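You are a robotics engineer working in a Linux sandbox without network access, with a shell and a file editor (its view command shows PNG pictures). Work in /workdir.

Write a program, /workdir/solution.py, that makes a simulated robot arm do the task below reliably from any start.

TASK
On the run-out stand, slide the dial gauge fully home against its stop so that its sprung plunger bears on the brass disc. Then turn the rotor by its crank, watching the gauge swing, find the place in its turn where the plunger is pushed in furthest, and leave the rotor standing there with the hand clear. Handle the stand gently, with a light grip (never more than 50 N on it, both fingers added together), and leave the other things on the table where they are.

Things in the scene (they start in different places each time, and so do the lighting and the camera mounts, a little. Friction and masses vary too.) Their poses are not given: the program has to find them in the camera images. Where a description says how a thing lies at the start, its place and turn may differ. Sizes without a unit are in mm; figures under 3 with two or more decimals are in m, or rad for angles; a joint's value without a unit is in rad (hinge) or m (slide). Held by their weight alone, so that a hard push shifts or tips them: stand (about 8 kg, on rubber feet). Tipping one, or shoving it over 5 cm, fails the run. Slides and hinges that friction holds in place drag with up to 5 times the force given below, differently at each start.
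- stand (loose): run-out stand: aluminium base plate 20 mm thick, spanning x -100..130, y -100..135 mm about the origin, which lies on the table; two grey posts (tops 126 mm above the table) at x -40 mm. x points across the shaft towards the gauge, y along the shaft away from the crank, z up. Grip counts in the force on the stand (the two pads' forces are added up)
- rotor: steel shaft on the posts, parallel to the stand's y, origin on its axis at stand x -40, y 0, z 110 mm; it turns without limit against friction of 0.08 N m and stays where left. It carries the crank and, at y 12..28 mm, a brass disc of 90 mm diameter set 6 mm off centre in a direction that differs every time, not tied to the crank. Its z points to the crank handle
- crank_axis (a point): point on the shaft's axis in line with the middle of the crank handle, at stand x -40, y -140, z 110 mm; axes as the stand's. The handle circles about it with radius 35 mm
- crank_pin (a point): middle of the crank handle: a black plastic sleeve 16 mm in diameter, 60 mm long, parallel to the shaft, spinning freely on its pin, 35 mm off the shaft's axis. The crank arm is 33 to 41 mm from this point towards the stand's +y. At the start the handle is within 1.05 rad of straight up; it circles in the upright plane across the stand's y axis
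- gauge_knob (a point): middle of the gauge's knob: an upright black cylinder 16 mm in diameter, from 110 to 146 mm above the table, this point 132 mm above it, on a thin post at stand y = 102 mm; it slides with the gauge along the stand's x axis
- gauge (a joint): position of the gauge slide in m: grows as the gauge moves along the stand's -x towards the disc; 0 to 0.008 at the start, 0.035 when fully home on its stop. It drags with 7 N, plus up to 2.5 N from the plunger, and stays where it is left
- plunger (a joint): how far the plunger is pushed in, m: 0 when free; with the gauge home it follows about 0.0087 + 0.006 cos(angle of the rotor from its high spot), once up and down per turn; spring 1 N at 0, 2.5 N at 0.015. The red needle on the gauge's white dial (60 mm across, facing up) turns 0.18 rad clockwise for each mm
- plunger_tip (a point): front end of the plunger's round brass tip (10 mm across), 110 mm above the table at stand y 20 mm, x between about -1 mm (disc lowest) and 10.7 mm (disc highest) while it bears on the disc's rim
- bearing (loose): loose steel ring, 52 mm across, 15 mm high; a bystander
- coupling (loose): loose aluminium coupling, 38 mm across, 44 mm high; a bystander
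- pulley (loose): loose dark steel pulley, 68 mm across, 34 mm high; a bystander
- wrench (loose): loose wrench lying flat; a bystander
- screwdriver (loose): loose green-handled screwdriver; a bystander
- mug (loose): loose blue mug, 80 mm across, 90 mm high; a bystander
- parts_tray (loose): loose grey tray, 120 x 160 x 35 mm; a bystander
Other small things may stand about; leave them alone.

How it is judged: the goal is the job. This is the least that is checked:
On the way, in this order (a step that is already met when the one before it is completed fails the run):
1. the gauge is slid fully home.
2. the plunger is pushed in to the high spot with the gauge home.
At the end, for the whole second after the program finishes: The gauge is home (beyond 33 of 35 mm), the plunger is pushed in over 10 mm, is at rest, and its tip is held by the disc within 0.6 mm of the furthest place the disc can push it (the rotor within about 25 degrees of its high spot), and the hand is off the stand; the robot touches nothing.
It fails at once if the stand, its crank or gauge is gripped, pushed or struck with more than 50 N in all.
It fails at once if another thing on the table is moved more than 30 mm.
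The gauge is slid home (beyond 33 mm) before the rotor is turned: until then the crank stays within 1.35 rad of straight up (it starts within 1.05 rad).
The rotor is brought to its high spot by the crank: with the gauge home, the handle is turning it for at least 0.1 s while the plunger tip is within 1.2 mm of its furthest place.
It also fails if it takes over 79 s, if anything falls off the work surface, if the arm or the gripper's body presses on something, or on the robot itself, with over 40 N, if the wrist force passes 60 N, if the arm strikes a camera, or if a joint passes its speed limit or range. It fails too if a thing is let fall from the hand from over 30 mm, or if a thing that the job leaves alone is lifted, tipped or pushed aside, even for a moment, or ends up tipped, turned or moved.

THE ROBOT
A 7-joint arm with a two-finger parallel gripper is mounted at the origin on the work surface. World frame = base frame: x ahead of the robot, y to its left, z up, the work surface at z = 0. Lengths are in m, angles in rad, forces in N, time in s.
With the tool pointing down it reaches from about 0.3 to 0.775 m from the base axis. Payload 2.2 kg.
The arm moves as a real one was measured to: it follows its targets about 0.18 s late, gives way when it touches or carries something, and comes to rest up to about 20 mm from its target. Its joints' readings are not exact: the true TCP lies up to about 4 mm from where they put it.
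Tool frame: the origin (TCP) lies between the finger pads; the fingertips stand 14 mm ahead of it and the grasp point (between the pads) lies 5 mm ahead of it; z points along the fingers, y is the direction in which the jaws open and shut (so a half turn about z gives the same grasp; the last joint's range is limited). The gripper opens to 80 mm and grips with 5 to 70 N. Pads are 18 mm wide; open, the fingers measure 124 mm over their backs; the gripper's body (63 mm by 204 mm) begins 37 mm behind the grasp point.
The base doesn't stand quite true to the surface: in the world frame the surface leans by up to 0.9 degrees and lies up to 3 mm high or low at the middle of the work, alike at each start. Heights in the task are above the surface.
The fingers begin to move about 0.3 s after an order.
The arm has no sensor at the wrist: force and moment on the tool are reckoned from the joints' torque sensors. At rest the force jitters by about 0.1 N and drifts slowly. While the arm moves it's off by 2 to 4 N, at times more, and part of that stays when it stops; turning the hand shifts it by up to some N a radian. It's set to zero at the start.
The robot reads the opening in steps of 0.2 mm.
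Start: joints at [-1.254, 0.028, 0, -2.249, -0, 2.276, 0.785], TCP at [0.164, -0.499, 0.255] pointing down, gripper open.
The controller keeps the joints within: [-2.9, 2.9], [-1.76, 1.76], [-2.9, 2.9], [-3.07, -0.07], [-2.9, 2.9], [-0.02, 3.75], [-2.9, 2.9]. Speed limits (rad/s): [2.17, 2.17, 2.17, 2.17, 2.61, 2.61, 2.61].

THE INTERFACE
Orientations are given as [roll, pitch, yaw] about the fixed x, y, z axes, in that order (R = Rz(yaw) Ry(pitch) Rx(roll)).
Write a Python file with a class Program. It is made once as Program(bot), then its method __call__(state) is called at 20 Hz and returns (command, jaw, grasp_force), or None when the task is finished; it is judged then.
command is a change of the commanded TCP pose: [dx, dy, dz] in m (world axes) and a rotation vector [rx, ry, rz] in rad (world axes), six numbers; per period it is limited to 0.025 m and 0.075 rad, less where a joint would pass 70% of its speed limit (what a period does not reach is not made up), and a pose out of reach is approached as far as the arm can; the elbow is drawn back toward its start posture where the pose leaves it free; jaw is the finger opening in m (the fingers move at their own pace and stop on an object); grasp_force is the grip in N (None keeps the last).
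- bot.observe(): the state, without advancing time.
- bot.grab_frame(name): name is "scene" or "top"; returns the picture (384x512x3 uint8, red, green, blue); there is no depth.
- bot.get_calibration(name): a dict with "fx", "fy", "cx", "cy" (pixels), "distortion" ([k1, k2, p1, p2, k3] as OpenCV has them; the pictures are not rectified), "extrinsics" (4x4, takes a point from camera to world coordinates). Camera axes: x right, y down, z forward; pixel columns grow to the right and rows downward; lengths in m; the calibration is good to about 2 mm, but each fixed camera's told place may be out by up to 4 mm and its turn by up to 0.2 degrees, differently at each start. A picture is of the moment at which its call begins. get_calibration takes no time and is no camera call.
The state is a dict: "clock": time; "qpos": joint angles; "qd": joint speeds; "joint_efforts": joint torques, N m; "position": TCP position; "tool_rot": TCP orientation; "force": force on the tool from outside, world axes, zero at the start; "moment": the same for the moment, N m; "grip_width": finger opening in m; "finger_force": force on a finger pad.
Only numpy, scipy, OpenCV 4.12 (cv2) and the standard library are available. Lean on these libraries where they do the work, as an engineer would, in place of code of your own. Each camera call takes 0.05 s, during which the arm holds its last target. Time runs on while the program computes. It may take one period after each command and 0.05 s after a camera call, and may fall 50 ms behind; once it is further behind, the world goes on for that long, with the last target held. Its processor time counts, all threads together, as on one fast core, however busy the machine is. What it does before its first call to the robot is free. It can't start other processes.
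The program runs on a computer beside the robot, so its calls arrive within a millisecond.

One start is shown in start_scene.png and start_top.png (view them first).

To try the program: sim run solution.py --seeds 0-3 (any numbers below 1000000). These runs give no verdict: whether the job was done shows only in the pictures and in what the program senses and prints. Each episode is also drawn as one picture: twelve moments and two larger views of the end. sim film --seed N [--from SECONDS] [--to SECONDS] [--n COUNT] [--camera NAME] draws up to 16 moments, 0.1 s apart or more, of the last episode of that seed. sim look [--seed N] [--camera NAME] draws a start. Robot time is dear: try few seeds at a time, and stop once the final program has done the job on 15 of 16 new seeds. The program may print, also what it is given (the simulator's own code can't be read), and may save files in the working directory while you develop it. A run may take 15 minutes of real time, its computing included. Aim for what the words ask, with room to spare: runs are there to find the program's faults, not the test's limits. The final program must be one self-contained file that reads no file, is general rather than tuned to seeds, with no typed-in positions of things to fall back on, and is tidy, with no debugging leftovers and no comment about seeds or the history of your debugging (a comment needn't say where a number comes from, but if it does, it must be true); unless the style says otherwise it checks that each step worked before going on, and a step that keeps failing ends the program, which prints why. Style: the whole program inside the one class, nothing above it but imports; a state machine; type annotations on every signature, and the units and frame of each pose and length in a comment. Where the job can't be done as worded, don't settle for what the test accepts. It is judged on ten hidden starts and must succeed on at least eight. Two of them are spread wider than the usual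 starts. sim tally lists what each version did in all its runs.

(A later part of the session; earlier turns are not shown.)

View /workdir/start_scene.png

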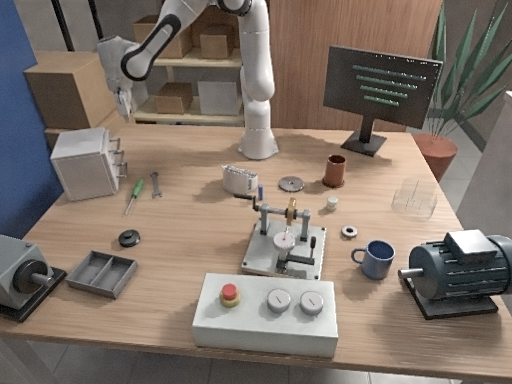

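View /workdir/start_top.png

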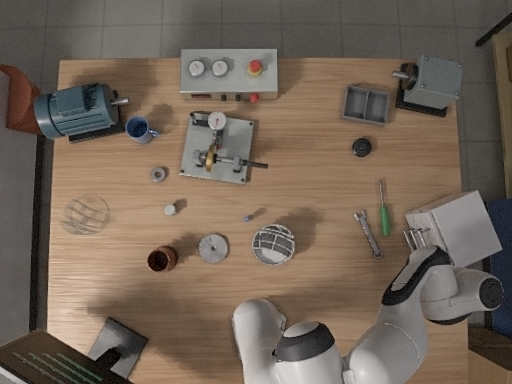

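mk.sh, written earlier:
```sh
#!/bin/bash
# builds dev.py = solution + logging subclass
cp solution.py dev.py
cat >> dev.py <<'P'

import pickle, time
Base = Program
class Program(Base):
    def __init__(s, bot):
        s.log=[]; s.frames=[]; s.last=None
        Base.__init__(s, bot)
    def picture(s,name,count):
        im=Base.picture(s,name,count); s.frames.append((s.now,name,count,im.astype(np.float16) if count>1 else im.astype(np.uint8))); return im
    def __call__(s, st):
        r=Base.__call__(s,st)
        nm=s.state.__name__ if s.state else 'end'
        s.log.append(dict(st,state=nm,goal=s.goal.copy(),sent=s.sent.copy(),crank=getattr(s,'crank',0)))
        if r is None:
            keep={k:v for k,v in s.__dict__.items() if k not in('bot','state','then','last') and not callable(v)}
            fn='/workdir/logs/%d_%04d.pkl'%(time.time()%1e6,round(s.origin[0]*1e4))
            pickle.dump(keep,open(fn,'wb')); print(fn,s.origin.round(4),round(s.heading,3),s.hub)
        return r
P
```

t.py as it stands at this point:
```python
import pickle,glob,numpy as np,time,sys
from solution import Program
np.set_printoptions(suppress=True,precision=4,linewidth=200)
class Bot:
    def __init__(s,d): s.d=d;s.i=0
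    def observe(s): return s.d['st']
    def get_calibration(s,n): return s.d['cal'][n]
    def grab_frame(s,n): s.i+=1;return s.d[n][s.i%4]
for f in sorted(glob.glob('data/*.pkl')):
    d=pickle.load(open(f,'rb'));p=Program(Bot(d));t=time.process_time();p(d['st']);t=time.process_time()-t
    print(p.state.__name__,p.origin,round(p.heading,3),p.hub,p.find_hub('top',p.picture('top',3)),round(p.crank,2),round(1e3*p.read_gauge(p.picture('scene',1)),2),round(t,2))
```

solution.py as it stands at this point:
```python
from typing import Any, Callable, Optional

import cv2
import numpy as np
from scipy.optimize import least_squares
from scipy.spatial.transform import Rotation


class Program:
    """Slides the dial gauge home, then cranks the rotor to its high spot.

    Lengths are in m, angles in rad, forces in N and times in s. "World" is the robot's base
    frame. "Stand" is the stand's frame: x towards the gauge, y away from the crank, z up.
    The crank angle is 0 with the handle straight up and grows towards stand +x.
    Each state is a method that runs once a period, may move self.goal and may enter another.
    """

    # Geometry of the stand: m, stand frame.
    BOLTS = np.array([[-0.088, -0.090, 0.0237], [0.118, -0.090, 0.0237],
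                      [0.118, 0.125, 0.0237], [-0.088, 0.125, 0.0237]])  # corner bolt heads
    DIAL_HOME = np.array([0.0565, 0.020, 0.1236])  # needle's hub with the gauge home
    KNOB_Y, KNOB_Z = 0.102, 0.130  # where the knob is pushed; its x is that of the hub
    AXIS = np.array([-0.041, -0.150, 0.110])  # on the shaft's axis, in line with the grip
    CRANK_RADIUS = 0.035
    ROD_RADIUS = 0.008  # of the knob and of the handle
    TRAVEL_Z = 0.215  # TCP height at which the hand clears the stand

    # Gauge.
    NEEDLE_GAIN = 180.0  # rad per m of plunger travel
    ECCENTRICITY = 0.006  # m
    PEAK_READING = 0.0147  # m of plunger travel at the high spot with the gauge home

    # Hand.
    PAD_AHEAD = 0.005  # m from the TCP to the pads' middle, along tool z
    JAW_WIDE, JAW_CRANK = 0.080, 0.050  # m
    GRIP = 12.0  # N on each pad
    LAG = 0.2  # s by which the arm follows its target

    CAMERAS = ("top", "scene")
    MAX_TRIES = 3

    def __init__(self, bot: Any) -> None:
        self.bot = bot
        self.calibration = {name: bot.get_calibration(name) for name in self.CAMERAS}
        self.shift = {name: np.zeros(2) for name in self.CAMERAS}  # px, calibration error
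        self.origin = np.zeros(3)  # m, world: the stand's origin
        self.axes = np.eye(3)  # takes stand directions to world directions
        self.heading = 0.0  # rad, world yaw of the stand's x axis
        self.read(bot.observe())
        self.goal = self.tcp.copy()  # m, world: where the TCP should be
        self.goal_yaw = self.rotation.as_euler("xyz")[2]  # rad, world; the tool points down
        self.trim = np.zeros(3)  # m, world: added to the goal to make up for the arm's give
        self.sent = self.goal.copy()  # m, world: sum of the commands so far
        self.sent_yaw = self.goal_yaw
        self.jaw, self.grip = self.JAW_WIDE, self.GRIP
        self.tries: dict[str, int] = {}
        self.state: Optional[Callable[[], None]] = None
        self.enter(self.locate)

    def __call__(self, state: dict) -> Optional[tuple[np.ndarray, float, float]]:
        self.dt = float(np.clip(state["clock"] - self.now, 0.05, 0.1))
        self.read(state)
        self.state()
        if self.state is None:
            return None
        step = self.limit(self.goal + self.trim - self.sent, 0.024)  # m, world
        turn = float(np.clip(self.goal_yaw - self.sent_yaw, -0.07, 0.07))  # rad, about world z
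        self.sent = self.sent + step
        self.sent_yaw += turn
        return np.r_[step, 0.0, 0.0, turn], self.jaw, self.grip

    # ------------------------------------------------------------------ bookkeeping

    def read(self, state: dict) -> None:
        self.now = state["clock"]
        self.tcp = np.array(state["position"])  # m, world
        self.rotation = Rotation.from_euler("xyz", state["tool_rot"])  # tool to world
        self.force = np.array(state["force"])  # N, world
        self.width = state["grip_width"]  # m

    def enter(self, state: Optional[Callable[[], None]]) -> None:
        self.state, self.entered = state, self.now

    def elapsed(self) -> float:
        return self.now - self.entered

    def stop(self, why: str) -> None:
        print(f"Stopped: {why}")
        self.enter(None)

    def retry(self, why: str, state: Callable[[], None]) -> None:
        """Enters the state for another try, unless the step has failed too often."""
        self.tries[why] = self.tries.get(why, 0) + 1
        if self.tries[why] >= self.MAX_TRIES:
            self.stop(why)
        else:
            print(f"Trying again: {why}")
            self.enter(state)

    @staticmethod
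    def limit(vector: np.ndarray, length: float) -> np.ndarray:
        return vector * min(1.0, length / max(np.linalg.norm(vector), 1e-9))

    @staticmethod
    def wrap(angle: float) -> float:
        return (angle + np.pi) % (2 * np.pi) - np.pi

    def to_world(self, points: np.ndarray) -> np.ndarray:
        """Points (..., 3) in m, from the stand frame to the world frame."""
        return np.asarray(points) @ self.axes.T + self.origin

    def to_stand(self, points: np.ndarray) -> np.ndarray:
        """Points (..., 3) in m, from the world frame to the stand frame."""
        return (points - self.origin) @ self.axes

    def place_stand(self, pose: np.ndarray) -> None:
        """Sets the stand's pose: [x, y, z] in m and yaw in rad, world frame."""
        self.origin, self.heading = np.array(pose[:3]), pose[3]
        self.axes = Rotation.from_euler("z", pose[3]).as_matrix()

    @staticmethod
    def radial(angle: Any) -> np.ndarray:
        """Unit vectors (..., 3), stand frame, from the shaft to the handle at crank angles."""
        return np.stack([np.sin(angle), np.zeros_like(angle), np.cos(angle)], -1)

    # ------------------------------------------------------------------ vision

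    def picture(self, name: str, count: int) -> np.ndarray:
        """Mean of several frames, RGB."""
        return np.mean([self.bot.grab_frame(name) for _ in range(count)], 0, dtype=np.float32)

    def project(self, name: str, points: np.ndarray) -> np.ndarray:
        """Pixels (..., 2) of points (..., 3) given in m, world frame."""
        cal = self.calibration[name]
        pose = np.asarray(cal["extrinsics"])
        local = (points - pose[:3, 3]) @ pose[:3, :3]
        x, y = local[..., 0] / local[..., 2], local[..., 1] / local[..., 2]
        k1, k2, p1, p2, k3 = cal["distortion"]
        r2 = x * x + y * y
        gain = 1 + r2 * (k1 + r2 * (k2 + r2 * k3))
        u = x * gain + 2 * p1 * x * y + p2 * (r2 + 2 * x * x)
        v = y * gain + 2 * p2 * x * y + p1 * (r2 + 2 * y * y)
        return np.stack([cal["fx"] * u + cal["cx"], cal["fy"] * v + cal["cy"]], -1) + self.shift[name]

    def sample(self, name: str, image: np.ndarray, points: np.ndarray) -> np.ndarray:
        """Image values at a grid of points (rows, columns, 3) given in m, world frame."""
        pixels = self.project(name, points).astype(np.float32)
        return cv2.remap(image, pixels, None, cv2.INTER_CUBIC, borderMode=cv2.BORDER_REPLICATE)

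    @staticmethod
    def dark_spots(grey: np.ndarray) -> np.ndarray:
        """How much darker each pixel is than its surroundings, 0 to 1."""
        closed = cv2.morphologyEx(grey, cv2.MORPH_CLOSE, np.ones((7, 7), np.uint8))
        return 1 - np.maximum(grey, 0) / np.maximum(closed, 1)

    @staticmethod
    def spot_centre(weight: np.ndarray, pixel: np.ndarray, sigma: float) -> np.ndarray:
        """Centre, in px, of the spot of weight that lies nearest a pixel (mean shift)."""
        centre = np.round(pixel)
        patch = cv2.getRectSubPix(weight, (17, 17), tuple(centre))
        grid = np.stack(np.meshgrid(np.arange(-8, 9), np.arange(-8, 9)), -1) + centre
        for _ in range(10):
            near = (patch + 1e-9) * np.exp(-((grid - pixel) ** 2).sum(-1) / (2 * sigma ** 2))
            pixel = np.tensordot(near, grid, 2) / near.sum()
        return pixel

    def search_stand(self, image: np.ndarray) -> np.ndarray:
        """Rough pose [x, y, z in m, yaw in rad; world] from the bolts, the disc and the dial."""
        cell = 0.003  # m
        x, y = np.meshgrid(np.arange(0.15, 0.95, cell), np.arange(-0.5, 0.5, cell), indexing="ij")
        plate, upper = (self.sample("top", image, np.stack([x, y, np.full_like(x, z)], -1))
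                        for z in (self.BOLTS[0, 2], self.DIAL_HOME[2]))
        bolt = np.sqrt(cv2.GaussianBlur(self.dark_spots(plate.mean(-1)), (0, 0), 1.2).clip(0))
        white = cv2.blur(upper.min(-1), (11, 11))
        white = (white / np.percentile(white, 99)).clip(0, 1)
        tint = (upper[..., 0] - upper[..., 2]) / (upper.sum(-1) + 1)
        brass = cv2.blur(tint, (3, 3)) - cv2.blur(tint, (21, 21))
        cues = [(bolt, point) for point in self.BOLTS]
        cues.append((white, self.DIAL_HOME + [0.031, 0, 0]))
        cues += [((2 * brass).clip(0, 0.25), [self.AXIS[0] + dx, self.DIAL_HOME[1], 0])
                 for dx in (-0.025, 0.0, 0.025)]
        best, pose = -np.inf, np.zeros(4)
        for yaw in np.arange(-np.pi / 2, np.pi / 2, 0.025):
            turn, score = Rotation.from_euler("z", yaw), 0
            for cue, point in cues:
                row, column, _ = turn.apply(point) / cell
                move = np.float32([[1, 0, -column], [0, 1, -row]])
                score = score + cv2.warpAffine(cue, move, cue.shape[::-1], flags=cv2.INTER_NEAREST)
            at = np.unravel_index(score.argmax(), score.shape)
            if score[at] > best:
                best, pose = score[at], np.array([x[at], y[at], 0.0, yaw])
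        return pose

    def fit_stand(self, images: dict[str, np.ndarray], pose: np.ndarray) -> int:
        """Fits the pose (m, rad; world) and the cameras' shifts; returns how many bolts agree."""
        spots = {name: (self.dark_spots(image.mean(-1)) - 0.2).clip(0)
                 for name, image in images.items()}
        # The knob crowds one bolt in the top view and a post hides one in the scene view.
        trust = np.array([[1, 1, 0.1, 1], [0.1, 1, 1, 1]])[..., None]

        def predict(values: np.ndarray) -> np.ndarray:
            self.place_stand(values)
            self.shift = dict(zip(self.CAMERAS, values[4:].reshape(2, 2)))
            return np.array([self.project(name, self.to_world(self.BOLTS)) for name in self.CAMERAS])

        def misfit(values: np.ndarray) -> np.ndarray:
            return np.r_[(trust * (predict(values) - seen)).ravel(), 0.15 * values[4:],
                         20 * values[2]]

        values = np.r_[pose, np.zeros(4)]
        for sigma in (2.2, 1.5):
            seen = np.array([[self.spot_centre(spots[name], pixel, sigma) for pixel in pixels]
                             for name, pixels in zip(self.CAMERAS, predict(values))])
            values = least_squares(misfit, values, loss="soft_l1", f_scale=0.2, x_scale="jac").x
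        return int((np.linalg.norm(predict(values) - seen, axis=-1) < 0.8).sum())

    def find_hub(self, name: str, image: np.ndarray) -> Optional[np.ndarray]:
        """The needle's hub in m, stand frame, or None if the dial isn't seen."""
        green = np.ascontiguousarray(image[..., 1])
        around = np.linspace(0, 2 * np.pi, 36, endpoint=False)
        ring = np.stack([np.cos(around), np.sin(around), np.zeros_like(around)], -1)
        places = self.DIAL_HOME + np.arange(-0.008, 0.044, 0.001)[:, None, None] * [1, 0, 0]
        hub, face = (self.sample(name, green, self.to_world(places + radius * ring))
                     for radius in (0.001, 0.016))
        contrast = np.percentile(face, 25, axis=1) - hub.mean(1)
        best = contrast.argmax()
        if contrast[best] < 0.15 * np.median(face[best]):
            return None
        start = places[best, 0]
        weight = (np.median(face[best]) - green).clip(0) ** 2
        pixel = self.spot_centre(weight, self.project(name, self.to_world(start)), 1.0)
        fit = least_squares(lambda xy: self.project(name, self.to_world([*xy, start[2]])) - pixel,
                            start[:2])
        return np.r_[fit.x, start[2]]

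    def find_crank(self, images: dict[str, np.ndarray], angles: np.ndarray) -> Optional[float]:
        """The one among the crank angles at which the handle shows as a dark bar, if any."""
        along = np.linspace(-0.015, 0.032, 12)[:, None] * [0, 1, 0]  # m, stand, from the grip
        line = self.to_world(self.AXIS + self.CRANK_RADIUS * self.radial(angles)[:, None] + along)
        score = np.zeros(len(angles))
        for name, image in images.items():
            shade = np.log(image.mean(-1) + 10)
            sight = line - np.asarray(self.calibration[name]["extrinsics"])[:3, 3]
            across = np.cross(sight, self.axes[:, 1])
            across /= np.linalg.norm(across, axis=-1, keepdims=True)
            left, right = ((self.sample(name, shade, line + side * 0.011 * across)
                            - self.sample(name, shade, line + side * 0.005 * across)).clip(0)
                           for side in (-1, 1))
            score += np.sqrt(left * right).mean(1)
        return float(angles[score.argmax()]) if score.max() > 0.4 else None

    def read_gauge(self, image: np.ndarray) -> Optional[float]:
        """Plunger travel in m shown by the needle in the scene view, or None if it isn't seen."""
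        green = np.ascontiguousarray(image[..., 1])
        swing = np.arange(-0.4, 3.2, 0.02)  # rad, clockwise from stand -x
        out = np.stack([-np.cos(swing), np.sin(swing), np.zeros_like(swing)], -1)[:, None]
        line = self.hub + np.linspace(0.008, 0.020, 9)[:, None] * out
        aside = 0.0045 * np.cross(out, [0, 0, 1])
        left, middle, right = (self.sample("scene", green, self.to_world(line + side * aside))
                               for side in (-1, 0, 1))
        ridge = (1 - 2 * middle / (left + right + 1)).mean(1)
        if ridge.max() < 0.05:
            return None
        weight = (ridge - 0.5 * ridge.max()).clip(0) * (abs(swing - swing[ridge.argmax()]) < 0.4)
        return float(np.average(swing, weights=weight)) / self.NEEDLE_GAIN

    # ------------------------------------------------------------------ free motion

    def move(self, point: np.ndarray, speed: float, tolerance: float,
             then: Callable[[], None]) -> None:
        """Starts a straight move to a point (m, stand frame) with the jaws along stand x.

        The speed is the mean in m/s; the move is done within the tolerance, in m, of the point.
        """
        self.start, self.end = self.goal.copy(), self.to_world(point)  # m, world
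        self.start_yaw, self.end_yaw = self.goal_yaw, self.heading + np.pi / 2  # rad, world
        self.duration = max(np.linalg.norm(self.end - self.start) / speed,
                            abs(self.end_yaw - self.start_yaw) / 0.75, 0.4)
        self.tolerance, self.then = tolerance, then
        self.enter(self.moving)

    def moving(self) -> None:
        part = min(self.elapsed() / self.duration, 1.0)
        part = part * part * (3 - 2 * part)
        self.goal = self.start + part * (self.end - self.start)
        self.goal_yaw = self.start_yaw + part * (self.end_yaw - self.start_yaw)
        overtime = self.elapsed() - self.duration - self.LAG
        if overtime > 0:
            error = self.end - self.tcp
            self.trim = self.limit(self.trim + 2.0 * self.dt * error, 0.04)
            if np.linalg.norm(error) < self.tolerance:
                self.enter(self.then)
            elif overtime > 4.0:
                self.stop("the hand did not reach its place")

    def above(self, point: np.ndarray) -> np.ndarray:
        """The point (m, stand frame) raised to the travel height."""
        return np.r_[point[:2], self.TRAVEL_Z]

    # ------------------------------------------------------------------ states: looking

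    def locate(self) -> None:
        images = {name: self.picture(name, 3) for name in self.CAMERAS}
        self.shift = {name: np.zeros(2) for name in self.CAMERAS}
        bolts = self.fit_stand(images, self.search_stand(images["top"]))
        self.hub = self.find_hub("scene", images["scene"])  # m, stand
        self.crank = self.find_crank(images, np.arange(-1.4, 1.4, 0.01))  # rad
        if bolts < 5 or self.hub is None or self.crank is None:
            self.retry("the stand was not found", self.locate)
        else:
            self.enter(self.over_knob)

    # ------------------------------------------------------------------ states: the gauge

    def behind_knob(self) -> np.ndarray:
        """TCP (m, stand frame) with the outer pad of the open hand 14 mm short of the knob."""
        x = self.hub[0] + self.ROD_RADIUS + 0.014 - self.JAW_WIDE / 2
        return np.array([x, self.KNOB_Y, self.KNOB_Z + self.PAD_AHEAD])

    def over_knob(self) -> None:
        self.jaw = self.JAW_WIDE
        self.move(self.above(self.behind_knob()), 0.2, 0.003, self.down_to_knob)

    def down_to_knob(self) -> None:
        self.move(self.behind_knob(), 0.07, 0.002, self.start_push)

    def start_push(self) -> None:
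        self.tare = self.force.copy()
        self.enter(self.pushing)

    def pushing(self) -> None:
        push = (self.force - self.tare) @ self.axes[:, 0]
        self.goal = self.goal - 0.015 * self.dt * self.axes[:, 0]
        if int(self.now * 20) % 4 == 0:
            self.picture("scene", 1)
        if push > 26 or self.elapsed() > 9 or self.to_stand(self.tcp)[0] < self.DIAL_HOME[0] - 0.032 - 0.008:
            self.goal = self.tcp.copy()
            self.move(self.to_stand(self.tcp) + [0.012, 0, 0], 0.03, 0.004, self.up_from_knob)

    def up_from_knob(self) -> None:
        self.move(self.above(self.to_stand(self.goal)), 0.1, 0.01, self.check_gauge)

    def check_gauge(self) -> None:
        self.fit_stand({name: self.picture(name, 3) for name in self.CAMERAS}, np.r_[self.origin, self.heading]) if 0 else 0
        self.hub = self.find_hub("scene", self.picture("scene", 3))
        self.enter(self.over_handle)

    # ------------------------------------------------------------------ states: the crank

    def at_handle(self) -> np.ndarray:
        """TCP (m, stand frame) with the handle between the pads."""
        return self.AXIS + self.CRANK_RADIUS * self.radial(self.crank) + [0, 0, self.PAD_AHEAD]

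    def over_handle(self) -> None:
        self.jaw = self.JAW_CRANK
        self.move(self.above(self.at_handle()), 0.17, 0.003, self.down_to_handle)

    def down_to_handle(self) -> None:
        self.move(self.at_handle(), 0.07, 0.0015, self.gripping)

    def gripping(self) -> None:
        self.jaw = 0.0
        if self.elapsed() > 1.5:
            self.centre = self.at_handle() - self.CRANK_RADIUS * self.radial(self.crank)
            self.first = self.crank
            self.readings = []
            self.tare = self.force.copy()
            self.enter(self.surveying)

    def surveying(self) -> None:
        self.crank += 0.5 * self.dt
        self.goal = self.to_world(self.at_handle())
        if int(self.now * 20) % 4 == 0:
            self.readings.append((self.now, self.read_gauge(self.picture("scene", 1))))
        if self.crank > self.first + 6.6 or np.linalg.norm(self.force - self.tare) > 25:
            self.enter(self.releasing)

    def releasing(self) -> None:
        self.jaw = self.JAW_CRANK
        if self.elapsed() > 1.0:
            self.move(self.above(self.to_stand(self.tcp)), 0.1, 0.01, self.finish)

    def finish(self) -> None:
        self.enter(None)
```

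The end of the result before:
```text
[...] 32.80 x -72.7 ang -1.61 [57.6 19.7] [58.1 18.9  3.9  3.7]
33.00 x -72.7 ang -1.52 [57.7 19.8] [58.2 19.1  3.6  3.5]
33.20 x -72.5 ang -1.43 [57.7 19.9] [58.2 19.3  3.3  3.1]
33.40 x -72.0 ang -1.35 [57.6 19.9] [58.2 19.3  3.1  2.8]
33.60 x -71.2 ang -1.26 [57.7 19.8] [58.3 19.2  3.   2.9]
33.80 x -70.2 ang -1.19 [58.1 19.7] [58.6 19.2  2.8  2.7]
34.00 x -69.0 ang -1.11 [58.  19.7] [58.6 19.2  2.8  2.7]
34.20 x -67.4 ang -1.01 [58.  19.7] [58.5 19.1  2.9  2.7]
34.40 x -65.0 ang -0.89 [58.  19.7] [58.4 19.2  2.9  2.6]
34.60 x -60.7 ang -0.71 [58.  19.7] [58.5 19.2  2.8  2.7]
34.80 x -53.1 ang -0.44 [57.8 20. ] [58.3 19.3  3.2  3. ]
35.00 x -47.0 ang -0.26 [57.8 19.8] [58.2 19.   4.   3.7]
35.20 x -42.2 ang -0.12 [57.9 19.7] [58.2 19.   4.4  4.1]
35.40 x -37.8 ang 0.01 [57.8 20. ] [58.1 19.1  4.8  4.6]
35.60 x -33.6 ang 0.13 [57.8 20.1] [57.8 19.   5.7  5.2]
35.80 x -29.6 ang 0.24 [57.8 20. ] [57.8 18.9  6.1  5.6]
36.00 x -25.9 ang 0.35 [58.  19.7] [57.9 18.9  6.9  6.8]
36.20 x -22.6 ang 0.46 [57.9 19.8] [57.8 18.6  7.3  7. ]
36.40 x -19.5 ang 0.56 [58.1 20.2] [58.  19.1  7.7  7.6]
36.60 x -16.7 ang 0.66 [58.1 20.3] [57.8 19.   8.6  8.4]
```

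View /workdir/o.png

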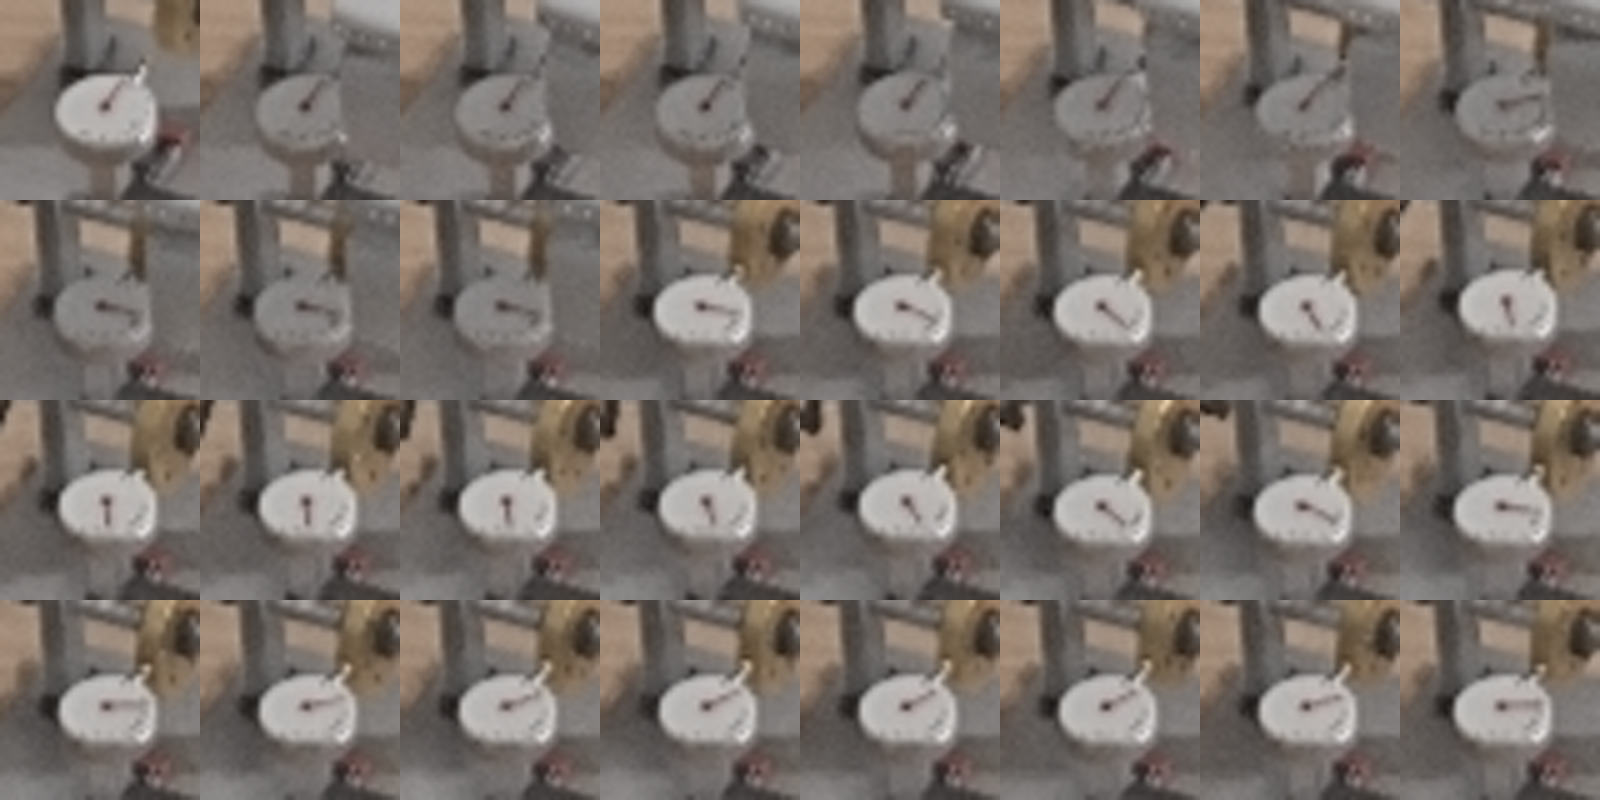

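```bash
cd /workdir; cat > solution.py <<'E'
from typing import Any, Callable, Optional

import cv2
import numpy as np
from scipy.optimize import least_squares
from scipy.spatial.transform import Rotation


class Program:
    """Slides the dial gauge home, then cranks the rotor to its high spot.

    One pad of the open hand pushes the gauge's knob until it stalls on the stop. The hand then
    takes the crank through a full turn while the scene camera reads the needle, fits a cosine
    to the readings, cranks on to its peak, lets go and reads the needle once more.

    Lengths are in m, angles in rad, forces in N and times in s. "World" is the robot's base
    frame. "Stand" is the stand's frame: x towards the gauge, y away from the crank, z up.
    The crank angle is 0 with the handle straight up and grows towards stand +x.
    Each state is a method that runs once a period, may move self.goal and may enter another.
    """

    # The stand: m, stand frame.
    BOLTS = np.array([[-0.088, -0.090, 0.0237], [0.118, -0.090, 0.0237],
                      [0.118, 0.125, 0.0237], [-0.088, 0.125, 0.0237]])  # corner bolt heads
    HUB_HOME = np.array([0.0575, 0.020, 0.1236])  # the needle's hub with the gauge home
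    KNOB_Y, KNOB_Z = 0.102, 0.132  # where the knob is pushed; its x is that of the hub
    AXIS = np.array([-0.041, -0.154, 0.110])  # on the shaft's axis, in line with the grip
    CRANK_RADIUS = 0.035
    ROD_RADIUS = 0.008  # of the knob and of the handle
    TRAVEL_Z = 0.220  # TCP height at which the hand clears the stand

    # The gauge.
    NEEDLE_GAIN = 180.0  # rad per m of plunger travel
    MEAN_READING, ECCENTRICITY = 0.0087, 0.006  # m of plunger travel with the gauge home

    # The hand.
    PAD_AHEAD = 0.005  # m from the TCP to the pads' middle, along tool z
    JAW_KNOB, JAW_CRANK = 0.080, 0.060  # m, openings
    GRIP = 14.0  # N on each pad
    PUSH_LIMIT, CRANK_LIMIT = 42.0, 24.0  # N
    CRANK_SPEED = 0.65  # rad/s
    LAG = 0.2  # s by which the arm follows its target

    CAMERAS = ("top", "scene")
    MAX_TRIES = 3

    def __init__(self, bot: Any) -> None:
        self.bot = bot
        self.calibration = {name: bot.get_calibration(name) for name in self.CAMERAS}
        self.shift = {name: np.zeros(2) for name in self.CAMERAS}  # px, calibration errors
        self.place_stand(np.zeros(4))
        state = bot.observe()
        self.read(state)
        self.lookout = self.tcp.copy()  # m, world: here the arm hides nothing from the cameras
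        self.goal = self.tcp.copy()  # m, world: where the TCP should be
        self.goal_yaw = state["tool_rot"][2]  # rad, world; the tool always points down
        self.trim = np.zeros(3)  # m, world: added to the goal to make up for the arm's give
        self.sent, self.sent_yaw = self.goal.copy(), self.goal_yaw  # as commanded so far
        self.jaw = self.JAW_KNOB  # m
        self.gauge_home = False
        self.failures: list[str] = []
        self.enter(self.locate)

    def __call__(self, state: dict) -> Optional[tuple[np.ndarray, float, float]]:
        self.dt = float(np.clip(state["clock"] - self.now, 0.05, 0.1))
        self.read(state)
        self.state()
        if self.state is None:
            return None
        step = self.limit(self.goal + self.trim - self.sent, 0.02)  # m, world
        turn = float(np.clip(self.goal_yaw - self.sent_yaw, -0.07, 0.07))  # rad, about world z
        self.sent = self.sent + step
        self.sent_yaw += turn
        return np.r_[step, 0.0, 0.0, turn], self.jaw, self.GRIP

    # ------------------------------------------------------------------ bookkeeping

    def read(self, state: dict) -> None:
        self.now = state["clock"]
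        self.tcp = np.array(state["position"])  # m, world
        self.force = np.array(state["force"])  # N, world
        self.width = state["grip_width"]  # m
        self.pad_force = 2 * state["finger_force"]  # N, both pads together

    def enter(self, state: Optional[Callable[[], None]]) -> None:
        self.state, self.entered = state, self.now

    def elapsed(self) -> float:
        return self.now - self.entered

    def load(self) -> np.ndarray:
        """Force on the tool (N, stand frame) over what it was when self.tare was taken."""
        return (self.force - self.tare) @ self.axes

    @staticmethod
    def limit(vector: np.ndarray, length: float) -> np.ndarray:
        return vector * min(1.0, length / max(np.linalg.norm(vector), 1e-9))

    @staticmethod
    def wrap(angle: float) -> float:
        return (angle + np.pi) % (2 * np.pi) - np.pi

    def place_stand(self, pose: np.ndarray) -> None:
        """Sets the stand's pose: [x, y, z] in m and yaw in rad, world frame."""
        self.origin, self.heading = np.array(pose[:3]), pose[3]
        self.axes = Rotation.from_euler("z", pose[3]).as_matrix()  # stand to world

    def to_world(self, points: np.ndarray) -> np.ndarray:
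        """Points (..., 3) in m, from the stand frame to the world frame."""
        return np.asarray(points) @ self.axes.T + self.origin

    def to_stand(self, points: np.ndarray) -> np.ndarray:
        """Points (..., 3) in m, from the world frame to the stand frame."""
        return (points - self.origin) @ self.axes

    @staticmethod
    def radial(angle: float | np.ndarray) -> np.ndarray:
        """Unit vectors (..., 3), stand frame, from the shaft to the handle at crank angles."""
        return np.stack([np.sin(angle), np.zeros_like(angle), np.cos(angle)], -1)

    @staticmethod
    def pointing(swing: float | np.ndarray) -> np.ndarray:
        """Unit vectors (..., 3), stand frame, along the needle swung clockwise from stand -x."""
        return np.stack([-np.cos(swing), np.sin(swing), np.zeros_like(swing)], -1)

    # ------------------------------------------------------------------ vision

    def picture(self, name: str, count: int) -> np.ndarray:
        """Mean of several frames, RGB."""
        return np.mean([self.bot.grab_frame(name) for _ in range(count)], 0, dtype=np.float32)

    def project(self, name: str, points: np.ndarray) -> np.ndarray:
        """Pixels (..., 2) of points (..., 3) given in m, world frame.

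        Written out because cv2.projectPoints also forms Jacobians, too slow for whole grids.
        """
        cal = self.calibration[name]
        pose = np.asarray(cal["extrinsics"])
        local = (points - pose[:3, 3]) @ pose[:3, :3]
        x, y = local[..., 0] / local[..., 2], local[..., 1] / local[..., 2]
        k1, k2, p1, p2, k3 = cal["distortion"]
        r2 = x * x + y * y
        gain = 1 + r2 * (k1 + r2 * (k2 + r2 * k3))
        u = cal["cx"] + cal["fx"] * (x * gain + 2 * p1 * x * y + p2 * (r2 + 2 * x * x))
        v = cal["cy"] + cal["fy"] * (y * gain + 2 * p2 * x * y + p1 * (r2 + 2 * y * y))
        return np.stack([u, v], -1) + self.shift[name]

    def sample(self, name: str, image: np.ndarray, points: np.ndarray) -> np.ndarray:
        """Image values at a grid of points (rows, columns, 3) given in m, world frame."""
        pixels = self.project(name, points).astype(np.float32)
        return cv2.remap(image, pixels, None, cv2.INTER_CUBIC, borderMode=cv2.BORDER_REPLICATE)

    @staticmethod
    def dark_spots(image: np.ndarray) -> np.ndarray:
        """How much darker each pixel is than its surroundings, 0 to 1."""
        grey = image.mean(-1).clip(0)
        closed = cv2.morphologyEx(grey, cv2.MORPH_CLOSE, np.ones((7, 7), np.uint8))
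        return 1 - (grey + 1) / (closed + 1)

    @staticmethod
    def spot_centre(weight: np.ndarray, pixel: np.ndarray, sigma: float) -> np.ndarray:
        """Centre (px) of the spot of weight nearest a pixel, by mean shift; NaN if none."""
        centre = np.round(pixel)
        patch = cv2.getRectSubPix(weight, (17, 17), tuple(centre))
        grid = np.stack(np.meshgrid(np.arange(-8, 9), np.arange(-8, 9)), -1) + centre
        for _ in range(10):
            near = patch * np.exp(-((grid - pixel) ** 2).sum(-1) / (2 * sigma ** 2))
            if near.sum() < 0.1:
                return np.full(2, np.nan)
            pixel = np.tensordot(near, grid, 2) / near.sum()
        return pixel

    def find_bolts(self, name: str, image: np.ndarray, sigma: float) -> np.ndarray:
        """Pixels (4, 2) of the bolts, sought where the stand's pose puts them; NaN if hidden."""
        spots = (self.dark_spots(image) - 0.2).clip(0)
        return np.array([self.spot_centre(spots, pixel, sigma)
                         for pixel in self.project(name, self.to_world(self.BOLTS))])

    def search_stand(self, image: np.ndarray) -> np.ndarray:
        """Rough pose [x, y, z in m, yaw in rad; world] from the top view's bolts, dial and disc."""
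        cell = 0.003  # m
        x, y = np.meshgrid(np.arange(0.15, 0.95, cell), np.arange(-0.5, 0.5, cell), indexing="ij")
        plate, upper = (self.sample("top", image, np.stack([x, y, np.full_like(x, z)], -1))
                        for z in (self.BOLTS[0, 2], self.HUB_HOME[2]))
        bolt = np.sqrt(cv2.GaussianBlur(self.dark_spots(plate), (0, 0), 1.2).clip(0))
        white = cv2.blur(upper.min(-1), (7, 7))
        white = (white / np.percentile(white, 99)).clip(0, 1)
        tint = (upper[..., 0] - upper[..., 2]) / (upper.sum(-1) + 1)
        brass = (2 * (cv2.blur(tint, (3, 3)) - cv2.blur(tint, (21, 21)))).clip(0, 0.25)
        cues = [(bolt, point) for point in self.BOLTS]  # a map, and where on the stand it peaks
        cues += [(white, self.HUB_HOME + [0.017, 0, 0])]
        cues += [(brass, [self.AXIS[0] + dx, self.HUB_HOME[1], 0]) for dx in (-0.025, 0, 0.025)]
        best, pose = -np.inf, np.zeros(4)
        for yaw in np.arange(-np.pi / 2, np.pi / 2, 0.025):
            turn, score = Rotation.from_euler("z", yaw), 0
            for cue, point in cues:
                row, column, _ = turn.apply(point) / cell
                move = np.float32([[1, 0, -column], [0, 1, -row]])
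                score = score + cv2.warpAffine(cue, move, cue.shape[::-1], flags=cv2.INTER_NEAREST)
            at = np.unravel_index(score.argmax(), score.shape)
            if score[at] > best:
                best, pose = score[at], np.array([x[at], y[at], 0.0, yaw])
        return pose

    def fit_stand(self, images: dict[str, np.ndarray]) -> bool:
        """Fits the stand's pose, self.hub and the cameras' shifts; says whether the fit is good."""
        # Four bolts and the hub in each view. From the top the knob crowds one bolt, and in
        # the scene view a post hides another.
        trust = np.array([[1, 1, 0.1, 1, 1], [0.1, 1, 1, 1, 1]])[..., None]
        seen = np.full((2, 5, 2), np.nan)  # px

        def predict(values: np.ndarray) -> np.ndarray:
            self.place_stand(values[:4])
            self.hub = self.HUB_HOME + [values[4], 0, 0]  # m, stand
            self.shift = dict(zip(self.CAMERAS, values[5:].reshape(2, 2)))
            marks = self.to_world(np.vstack([self.BOLTS, self.hub]))
            return np.array([self.project(name, marks) for name in self.CAMERAS])

        def misfit(values: np.ndarray) -> np.ndarray:
            errors = np.nan_to_num(trust * (predict(values) - seen))
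            return np.r_[errors.ravel(), 0.15 * values[5:], 20 * values[2]]

        self.shift = {name: np.zeros(2) for name in self.CAMERAS}
        values = np.r_[self.search_stand(images["top"]), np.zeros(5)]
        for sigma in (2.2, 1.5, 1.5):
            predict(values)
            for view, name in enumerate(self.CAMERAS):
                seen[view, :4] = self.find_bolts(name, images[name], sigma)
                hub = self.find_hub(name, images[name])
                seen[view, 4] = np.nan if hub is None else self.project(name, self.to_world(hub))
            values = least_squares(misfit, values, loss="soft_l1", f_scale=0.2, x_scale="jac").x
        agree = np.linalg.norm(predict(values) - seen, axis=-1) < 1.0
        return bool(agree[0, :4].sum() >= 3 and agree[:, 4].all())

    def find_hub(self, name: str, image: np.ndarray) -> Optional[np.ndarray]:
        """The needle's hub (m, stand frame): a dark dot on a white face. None if not seen."""
        green = np.ascontiguousarray(image[..., 1])
        ring = self.pointing(np.linspace(0, 2 * np.pi, 24, endpoint=False))
        offsets = np.mgrid[-0.012:0.046:0.0015, -0.009:0.01:0.0015, 0:1].reshape(3, -1).T
        places = self.HUB_HOME + offsets[:, None]
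        dot, face = (self.sample(name, green, self.to_world(places + radius * ring))
                     for radius in (0.001, 0.016))
        white = np.percentile(face, 20, axis=1)
        best = (white - dot.mean(1)).argmax()
        if dot[best].mean() > 0.85 * white[best]:
            return None
        rough = places[best, 0]
        pixel = self.spot_centre((white[best] - green).clip(0) ** 2,
                                 self.project(name, self.to_world(rough)), 1.0)
        if np.isnan(pixel).any():
            return None
        fit = least_squares(lambda xy: self.project(name, self.to_world([*xy, rough[2]])) - pixel,
                            rough[:2])
        hub = np.r_[fit.x, rough[2]]
        reading = self.read_gauge(name, image, hub)
        if reading is None:
            return None
        # The needle's root draws the dot's centre about 1 mm towards it.
        return hub - 0.0011 * self.pointing(reading * self.NEEDLE_GAIN)

    def read_gauge(self, name: str, image: np.ndarray, hub: np.ndarray) -> Optional[float]:
        """Plunger travel (m) shown by the needle on a hub (m, stand frame). None if not seen."""
        green = np.ascontiguousarray(image[..., 1])
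        swing = np.arange(-0.4, 3.2, 0.02)  # rad
        out = self.pointing(swing)[:, None]
        line = hub + np.linspace(0.008, 0.020, 9)[:, None] * out
        aside = 0.0045 * np.cross(out, [0, 0, 1])
        left, middle, right = (self.sample(name, green, self.to_world(line + side * aside))
                               for side in (-1, 0, 1))
        ridge = (1 - 2 * middle / (left + right + 1)).mean(1)
        if ridge.max() < 0.05:
            return None
        weight = (ridge - 0.5 * ridge.max()).clip(0) * (abs(swing - swing[ridge.argmax()]) < 0.4)
        return float(np.average(swing, weights=weight)) / self.NEEDLE_GAIN

    def find_crank(self, images: dict[str, np.ndarray]) -> Optional[float]:
        """The crank angle at which both views show the handle's dark bar. None if not seen."""
        reach = np.pi if self.gauge_home else 1.4  # rad either side of straight up
        angles = np.arange(-reach, reach, 0.01)
        along = np.linspace(-0.011, 0.036, 12)[:, None] * [0, 1, 0]  # m, stand, from the grip
        line = self.to_world(self.AXIS + self.CRANK_RADIUS * self.radial(angles)[:, None] + along)
        score = np.zeros(len(angles))
        for name, image in images.items():
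            shade = np.log(image.mean(-1) + 10)
            sight = line - np.asarray(self.calibration[name]["extrinsics"])[:3, 3]
            across = np.cross(sight, self.axes[:, 1])
            across /= np.linalg.norm(across, axis=-1, keepdims=True)
            left, right = ((self.sample(name, shade, line + side * 0.011 * across)
                            - self.sample(name, shade, line + side * 0.005 * across)).clip(0)
                           for side in (-1, 1))
            score += np.sqrt(left * right).mean(1)
        return float(angles[score.argmax()]) if score.max() > 0.4 else None

    # ------------------------------------------------------------------ states: free motion

    def above(self, point: np.ndarray) -> np.ndarray:
        """The point (m, stand frame) at the travel height."""
        return np.r_[point[:2], self.TRAVEL_Z]

    def move(self, point: np.ndarray, speed: float, tolerance: float,
             then: Callable[[], None]) -> None:
        """Starts a straight move to a point (m, stand frame), turning the jaws along stand x.

        The speed is the mean in m/s; the move is done within the tolerance, in m, of the point.
        """
        self.start, self.end = self.goal.copy(), self.to_world(point)  # m, world
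        self.start_yaw, self.end_yaw = self.goal_yaw, self.heading + np.pi / 2  # rad, world
        self.duration = max(np.linalg.norm(self.end - self.start) / speed,
                            abs(self.end_yaw - self.start_yaw) / 0.75, 0.4)
        self.tolerance, self.then = tolerance, then
        self.tare = self.force.copy()
        self.enter(self.moving)

    def moving(self) -> None:
        part = min(self.elapsed() / self.duration, 1.0)
        part = part * part * (3 - 2 * part)
        self.goal = self.start + part * (self.end - self.start)
        self.goal_yaw = self.start_yaw + part * (self.end_yaw - self.start_yaw)
        overtime = self.elapsed() - self.duration - self.LAG
        error = self.end - self.tcp  # m, world
        if self.start[2] - self.end[2] > 0.05 and self.load()[2] > 12.0:
            self.fail("the hand met something on its way down")
        elif overtime > 5.0:
            self.fail("the hand did not reach its place")
        elif overtime > 0:
            # Joint friction holds the arm short of its target, so lean on it until it is there.
            self.trim = self.limit(self.trim + 2.0 * self.dt * error, 0.04)
            if np.linalg.norm(error) < self.tolerance * max(1.0, overtime / 2):
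                self.enter(self.then)

    def let_go(self, then: Callable[[], None]) -> None:
        """Takes the load off the hand, opens it and lifts it clear."""
        self.goal, self.trim = self.tcp.copy(), np.zeros(3)
        self.then = then
        self.enter(self.releasing)

    def releasing(self) -> None:
        if self.elapsed() > 0.3:
            self.jaw = max(self.jaw, self.JAW_CRANK)
        if self.elapsed() > 0.7 and self.width > self.JAW_CRANK - 0.003:
            place = self.to_stand(self.tcp)
            self.move(np.r_[place[:2], max(place[2], self.TRAVEL_Z)], 0.08, 0.015, self.then)
        elif self.elapsed() > 3.0:
            self.stop("the hand did not open")

    # ------------------------------------------------------------------ states: start and recovery

    def locate(self) -> None:
        images = {name: self.picture(name, 3) for name in self.CAMERAS}
        crank = self.find_crank(images) if self.fit_stand(images) else None
        if crank is not None:
            self.crank = crank  # rad
            self.enter(self.over_handle if self.gauge_home else self.over_knob)
        elif self.may_retry("the stand and its crank were not found in the pictures"):
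            self.enter(self.locate)

    def may_retry(self, why: str) -> bool:
        """Counts a failure and ends the program if it has come up too often."""
        self.failures.append(why)
        if self.failures.count(why) >= self.MAX_TRIES:
            self.stop(why)
            return False
        print(f"Trying again: {why}")
        return True

    def fail(self, why: str) -> None:
        """Takes the hand off the stand, to look at it afresh or to give up."""
        if self.state == self.moving and self.then == self.retreat:
            self.stop(f"{self.trouble}, and then {why}")
        else:
            self.trouble = why
            self.let_go(self.retreat)

    def retreat(self) -> None:
        if self.may_retry(self.trouble):
            self.move(self.to_stand(self.lookout), 0.2, 0.03, self.locate)

    def stop(self, why: str) -> None:
        print(f"Gave up: {why}")
        self.enter(None)

    # ------------------------------------------------------------------ states: the gauge

    def behind_knob(self) -> np.ndarray:
        """TCP (m, stand frame) with the open hand's outer pad 14 mm short of the knob."""
        x = self.hub[0] + self.ROD_RADIUS + 0.014 - self.JAW_KNOB / 2
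        return np.array([x, self.KNOB_Y, self.KNOB_Z + self.PAD_AHEAD])

    def over_knob(self) -> None:
        self.jaw = self.JAW_KNOB
        self.move(self.above(self.behind_knob()), 0.2, 0.003, self.down_to_knob)

    def down_to_knob(self) -> None:
        self.move(self.behind_knob(), 0.07, 0.003, self.start_push)

    def start_push(self) -> None:
        self.tare = self.force.copy()
        self.enter(self.meeting_knob)

    def meeting_knob(self) -> None:
        self.goal = self.goal - 0.015 * self.dt * self.axes[:, 0]
        x = self.to_stand(self.tcp)[0]  # m, stand
        if max(self.pad_force, self.load()[0] - 2.0) > 2.0:
            self.home_x = x - (self.hub[0] - self.HUB_HOME[0])  # m, stand: the TCP at the stop
            self.slid_x, self.slid_force = x, np.inf  # m, stand, and N when it last slid
            self.enter(self.pushing)
        elif x < self.behind_knob()[0] - 0.028 or self.elapsed() > 5.0:
            self.fail("the finger did not meet the knob")

    def pushing(self) -> None:
        """Pushes until, near its stop, the gauge stands still while the force goes on rising."""
        x, _, z = self.to_stand(self.tcp)  # m, stand
        push = max(self.pad_force, self.load()[0] - 4.0)  # N
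        to_go = x - self.home_x  # m
        if x < self.slid_x - 0.0005 or np.isinf(self.slid_force):
            self.slid_x, self.slid_force = x, push
        speed = 0.015 if to_go > 0.004 else 0.008  # m/s
        self.goal = self.goal - speed * self.dt * self.axes[:, 0]
        # Bearing down a little on the knob keeps the stand's feet from slipping.
        lift = self.load()[2] - min(0.35 * push, 12.0)  # N
        if lift > 0 or z > self.behind_knob()[2] - 0.007:
            self.trim[2] += np.clip(0.003 * lift, -0.01, 0.01) * self.dt
        if to_go < 0.004 and push > min(self.slid_force + 4.0, self.PUSH_LIMIT):
            self.back_off(self.leave_knob)
        elif to_go < -0.006 or push > self.PUSH_LIMIT or self.elapsed() > 12.0:
            self.back_off(lambda: self.fail("the gauge did not slide to its stop"))

    def back_off(self, then: Callable[[], None]) -> None:
        self.goal, self.trim = self.tcp.copy(), np.zeros(3)
        self.move(self.to_stand(self.tcp) + [0.016, 0, 0], 0.03, 0.010, then)

    def leave_knob(self) -> None:
        self.move(self.above(self.to_stand(self.goal)), 0.1, 0.015, self.over_handle)

    def check_gauge(self) -> None:
        image = self.picture("scene", 3)
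        hub = self.find_hub("scene", image)
        moved = np.linalg.norm(self.find_bolts("scene", image, 1.5)
                               - self.project("scene", self.to_world(self.BOLTS)), axis=1)  # px
        if (moved[1:] > 1.0).sum() >= 2 and not self.gauge_home:
            self.fail("the stand has shifted")
        elif hub is None or np.linalg.norm(hub - self.HUB_HOME) > 0.0035:
            self.gauge_home = False
            self.fail("the dial is not seen at its home position")
        else:
            self.hub, self.gauge_home = hub, True
            self.move(self.at_handle(), 0.07, 0.002, self.gripping)

    # ------------------------------------------------------------------ states: the rotor

    def at_handle(self) -> np.ndarray:
        """TCP (m, stand frame) with the handle between the pads."""
        return self.AXIS + self.CRANK_RADIUS * self.radial(self.crank) + [0, 0, self.PAD_AHEAD]

    def over_handle(self) -> None:
        self.jaw = self.JAW_CRANK
        self.move(self.above(self.at_handle()), 0.17, 0.003, self.check_gauge)

    def holding(self) -> bool:
        return abs(self.width - 2 * self.ROD_RADIUS) < 0.003 and self.pad_force > self.GRIP

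    def gripping(self) -> None:
        if self.jaw > 0:
            self.jaw, self.tare = 0.0, self.force.copy()
        self.trim *= 0.9 if self.holding() else 1.0
        if self.elapsed() > 1.3 and self.holding():
            # m, stand: middle of the circle on which the TCP will run
            self.centre = self.to_stand(self.tcp) - self.CRANK_RADIUS * self.radial(self.crank)
            self.aim = self.late_aim = self.crank  # rad: as commanded, and as due by now
            self.lead = 0.0  # m along the circle's tangent, against the rotor's friction
            self.target = self.crank + 2 * np.pi  # rad
            self.readings: list[np.ndarray] = []  # TCP (m, stand) and plunger travel (m)
            self.next_look = self.now
            self.enter(self.surveying)
        elif self.elapsed() > 2.5:
            self.fail("the handle is not between the pads")

    def turn_crank(self, speed: float) -> bool:
        """Leads the handle on at a speed in rad/s; returns False if that has failed."""
        if not self.holding():
            self.fail("the handle slipped from the hand")
            return False
        if np.linalg.norm(self.load()) > self.CRANK_LIMIT or self.elapsed() > 20.0:
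            self.fail("the crank does not turn freely")
            return False
        x, _, z = self.to_stand(self.tcp) - self.centre
        self.crank += self.wrap(np.arctan2(x, z) - self.crank)
        self.aim = min(self.aim + speed * self.dt, self.crank + 0.5)
        self.late_aim += (self.aim - self.late_aim) * self.dt / self.LAG
        behind = self.CRANK_RADIUS * (self.late_aim - self.crank)  # m
        self.lead = float(np.clip(self.lead + 1.2 * behind * self.dt, 0.0, 0.04))
        self.trim *= 0.9
        tangent = self.radial(self.crank + speed * self.LAG + np.pi / 2)
        self.goal = self.to_world(self.centre + self.CRANK_RADIUS * self.radial(self.aim)
                                  + self.lead * tangent)
        return True

    def surveying(self) -> None:
        if not self.turn_crank(self.CRANK_SPEED):
            return
        if self.now >= self.next_look:
            self.next_look = self.now + 0.19
            reading = self.read_gauge("scene", self.picture("scene", 1), self.hub)
            if reading is not None:
                self.readings.append(np.r_[self.to_stand(self.tcp), reading])
        if self.crank >= self.target:
            self.choose_high_spot()

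    def choose_high_spot(self) -> None:
        """Fits a circle to the hand's path and a cosine to the readings, and aims for its peak."""
        if len(self.readings) < 20:
            self.fail("the needle could not be read")
            return
        x, _, z, readings = np.array(self.readings).T
        circle = least_squares(lambda c: np.hypot(x - c[0], z - c[1]) - self.CRANK_RADIUS,
                               self.centre[[0, 2]])
        self.centre[[0, 2]] = circle.x
        angles = np.arctan2(x - circle.x[0], z - circle.x[1])
        terms = np.c_[np.ones_like(angles), np.cos(angles), np.sin(angles)]
        cosine = least_squares(lambda c: terms @ c - readings, [self.MEAN_READING, 0, 0],
                               loss="soft_l1", f_scale=0.0003)
        mean, swing = cosine.x[0], np.hypot(*cosine.x[1:])  # m
        if abs(swing - self.ECCENTRICITY) > 0.0015 or np.median(abs(cosine.fun)) > 0.0006:
            self.fail("the needle did not follow the crank")
        elif mean < self.MEAN_READING - 0.0015:
            self.gauge_home = False
            self.fail("the gauge reads too low to be home")
        else:
            self.peak_reading = mean + swing  # m
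            ahead = np.arctan2(cosine.x[2], cosine.x[1]) - self.crank
            self.target = self.crank + ahead % (2 * np.pi)
            self.enter(self.seeking)

    def seeking(self) -> None:
        speed = float(np.clip(0.8 * (self.target - self.crank), 0.15, self.CRANK_SPEED))
        if self.turn_crank(speed) and self.crank >= self.target - 0.03:
            self.let_go(self.check_high_spot)

    def check_high_spot(self) -> None:
        reading = self.read_gauge("scene", self.picture("scene", 4), self.hub)
        if reading is None or reading < self.peak_reading - 0.0004:
            self.fail("the needle does not stand at its peak")
        else:
            print(f"Done: the gauge reads {1000 * reading:.2f} mm, "
                  f"the peak of its swing being {1000 * self.peak_reading:.2f} mm")
            self.enter(None)
E
sed -i "s/p.read_gauge(p.picture('scene',1))/p.read_gauge('scene',p.picture('scene',1),p.hub)/" t.py; python3 t.py
python3 - <<'E'
s=open('/workdir/mk.sh').read()
s=s.replace("round(s.heading,3),s.hub)","round(s.heading,3),s.hub.round(4)); s.summary()")
s=s.replace("    def __call__(s, st):","""    def summary(s):
        L=s.log; S=lambda *n:[l for l in L if l['state'] in n]
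        P=S('pushing')
        if P:
            ff=np.array([2*l['finger_force'] for l in P]); X=s.to_stand(np.array([l['position'] for l in P]))*1e3
            F=np.array([l['force']-P[0]['force'] for l in P])@s.axes
            print('push: t %.1f-%.1f drag %.1f max %.1f Fz end %.1f, x0 %.1f end %.1f exp %.1f, z %.1f->%.1f'%(P[0]['clock'],P[-1]['clock'],ff[np.argmin(abs(X[:,0]-X[-1,0]-18))],ff.max(),F[-1,2],X[0,0],X[-1,0],s.home_x*1e3,X[0,2],X[-1,2]))
        C=S('surveying','seeking')
        if C:
            G=S('gripping')[0]; F=np.linalg.norm([l['force']-G['force'] for l in C],axis=1)
            x,_,z=s.to_stand(S('releasing')[-1]['position'])-s.centre
            print('crank: t %.1f-%.1f F med %.1f max %.1f pads %.1f w %.1f..%.1f centre'%(C[0]['clock'],C[-1]['clock'],np.median(F),F.max(),max(2*l['finger_force'] for l in L),min(l['grip_width'] for l in C)*1e3,max(l['grip_width'] for l in C)*1e3),(s.centre*1e3).round(1),'n',len(s.readings),'lead %.1f'%(s.lead*1e3),'stop err %.2f'%(C[-1]['crank']-s.target))
        try:
            ims={n:s.picture(n,3) for n in s.CAMERAS}; s.gauge_home=True
            print('end: handle-target deg %.1f'%np.degrees(s.wrap(s.find_crank(ims)-s.target)),'bolts px',np.linalg.norm(s.find_bolts('scene',ims['scene'],1.5)-s.project('scene',s.to_world(s.BOLTS)),axis=1).round(1))
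        except Exception as e: print(e)
    def __call__(s, st):""")
open('/workdir/mk.sh','w').write(s)
E
./mk.sh; sim run dev.py --seeds 0-3
```

```text
over_knob [ 0.5246 -0.0412  0.0046] -0.292 [0.0884 0.02   0.1236] [0.0885 0.0196 0.1236] 0.65 -0.24 0.25
over_knob [ 0.5117 -0.0075  0.0035] 0.266 [0.0857 0.02   0.1236] [0.0861 0.02   0.1236] -0.33 -0.3 0.26
over_knob [0.5438 0.014  0.0009] -0.244 [0.0918 0.02   0.1236] [0.0919 0.0193 0.1236] 0.21 -0.19 0.25
over_knob [ 0.4697 -0.0125  0.0024] 0.05 [0.0895 0.02   0.1236] [0.0897 0.02   0.1236] -0.8 -0.3 0.24
over_knob [ 0.549  -0.0668 -0.0002] -0.253 [0.0869 0.02   0.1236] [0.0865 0.0195 0.1236] 0.21 -0.23 0.23
over_knob [ 0.5664 -0.0234  0.0033] -0.132 [0.0897 0.02   0.1236] [0.0894 0.0201 0.1236] -0.9 -0.11 0.25
over_knob [ 0.5515 -0.0071  0.0035] -0.072 [0.087  0.02   0.1236] [0.0869 0.0202 0.1236] 0.95 -0.21 0.26
over_knob [ 0.5082 -0.0559  0.0022] -0.163 [0.0927 0.02   0.1236] [0.0922 0.02   0.1236] -0.39 -0.14 0.25
over_knob [0.5304 0.1047 0.0015] 0.173 [0.0892 0.02   0.1236] [0.0894 0.0196 0.1236] 0.71 0.01 0.25
over_knob [ 0.4868 -0.0636  0.0032] 0.166 [0.0851 0.02   0.1236] [0.0853 0.0199 0.1236] 0.44 0.24 0.25
over_knob [ 0.5348 -0.0205  0.0022] -0.211 [0.0876 0.02   0.1236] [0.0876 0.0196 0.1236] 0.02 -0.19 0.24
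over_knob [0.5315 0.0419 0.0002] -0.279 [0.0925 0.02   0.1236] [0.0926 0.0201 0.1236] -0.7 -0.22 0.25
seed 0: ran (40.62 s, 0.27 s of it while the program computed)
  peaks (forces smoothed over 0.04 s; joint_speed as a share of its limit): {'wrist_N': 19.34, 'joint_speed': 0.21}
  printed:
    Done: the gauge reads 14.53 mm, the peak of its swing being 14.34 mm
    /workdir/logs/221759_5246.pkl [ 0.5246 -0.0412  0.0048] -0.292 [0.0582 0.0193 0.1236]
    push: t 8.3-13.6 drag 10.2 max 19.0 Fz end 2.1, x0 58.3 end 26.5 exp 27.6, z 132.7->129.1
    crank: t 21.9-35.8 F med 5.1 max 7.1 pads 28.1 w 15.7..15.7 centre [ -38.1 -153.7  114. ] n 48 lead 5.3 stop err -0.03
    end: handle-target deg 18.7 bolts px [3.  0.2 0.2 0.1]
seed 1: ran (43.62 s, 0.22 s of it while the program computed)
  peaks (forces smoothed over 0.04 s; joint_speed as a share of its limit): {'wrist_N': 21.26, 'joint_speed': 0.23}
  printed:
    Done: the gauge reads 14.73 mm, the peak of its swing being 14.43 mm
    /workdir/logs/221765_5120.pkl [ 0.512  -0.0075  0.0036] 0.266 [0.0581 0.0198 0.1236]
    push: t 9.0-14.2 drag 11.5 max 20.3 Fz end -2.9, x0 53.6 end 23.8 exp 25.4, z 131.7->128.5
    crank: t 22.0-38.6 F med 5.9 max 9.0 pads 28.5 w 15.4..15.7 centre [ -40.8 -154.3  112.9] n 49 lead 12.2 stop err -0.04
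    end: handle-target deg -2.0 bolts px [0.5 0.2 0.3 3.6]
seed 2: ran (41.86 s, 0.21 s of it while the program computed)
  peaks (forces smoothed over 0.04 s; joint_speed as a share of its limit): {'wrist_N': 19.67, 'joint_speed': 0.24}
  printed:
    Done: the gauge reads 14.37 mm, the peak of its swing being 14.07 mm
    /workdir/logs/221776_5437.pkl [0.5437 0.014  0.0008] -0.244 [0.0587 0.0187 0.1236]
    push: t 8.1-13.7 drag 12.1 max 19.1 Fz end 4.0, x0 63.0 end 27.6 exp 28.7, z 133.2->129.2
    crank: t 22.0-36.9 F med 5.3 max 9.0 pads 28.0 w 15.7..15.7 centre [ -37.6 -153.8  114.5] n 49 lead 6.0 stop err -0.03
    end: handle-target deg -2.5 bolts px [1.6 0.2 0.2 0.1]
seed 3: ran (44.05 s, 0.2 s of it while the program computed)
  peaks (forces smoothed over 0.04 s; joint_speed as a share of its limit): {'wrist_N': 19.95, 'joint_speed': 0.24}
  printed:
    Done: the gauge reads 14.35 mm, the peak of its swing being 13.99 mm
    /workdir/logs/221764_4699.pkl [ 0.4699 -0.0127  0.0024] 0.05 [0.0583 0.0193 0.1236]
    push: t 8.1-13.2 drag 12.2 max 19.4 Fz end -2.5, x0 61.8 end 29.2 exp 29.7, z 132.2->128.7
    crank: t 21.7-39.0 F med 5.5 max 8.1 pads 28.5 w 15.7..15.7 centre [ -36.1 -153.9  117.6] n 50 lead 11.7 stop err -0.03
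    end: handle-target deg 1.0 bolts px [0.5 0.1 0.2 0.5]
seed 0 drawn, picture: /workdir/pics/film_20_0.png
seed 1 drawn, picture: /workdir/pics/film_20_1.png
seed 2 drawn, picture: /workdir/pics/film_20_2.png
seed 3 drawn, picture: /workdir/pics/film_20_3.png
4 run
```

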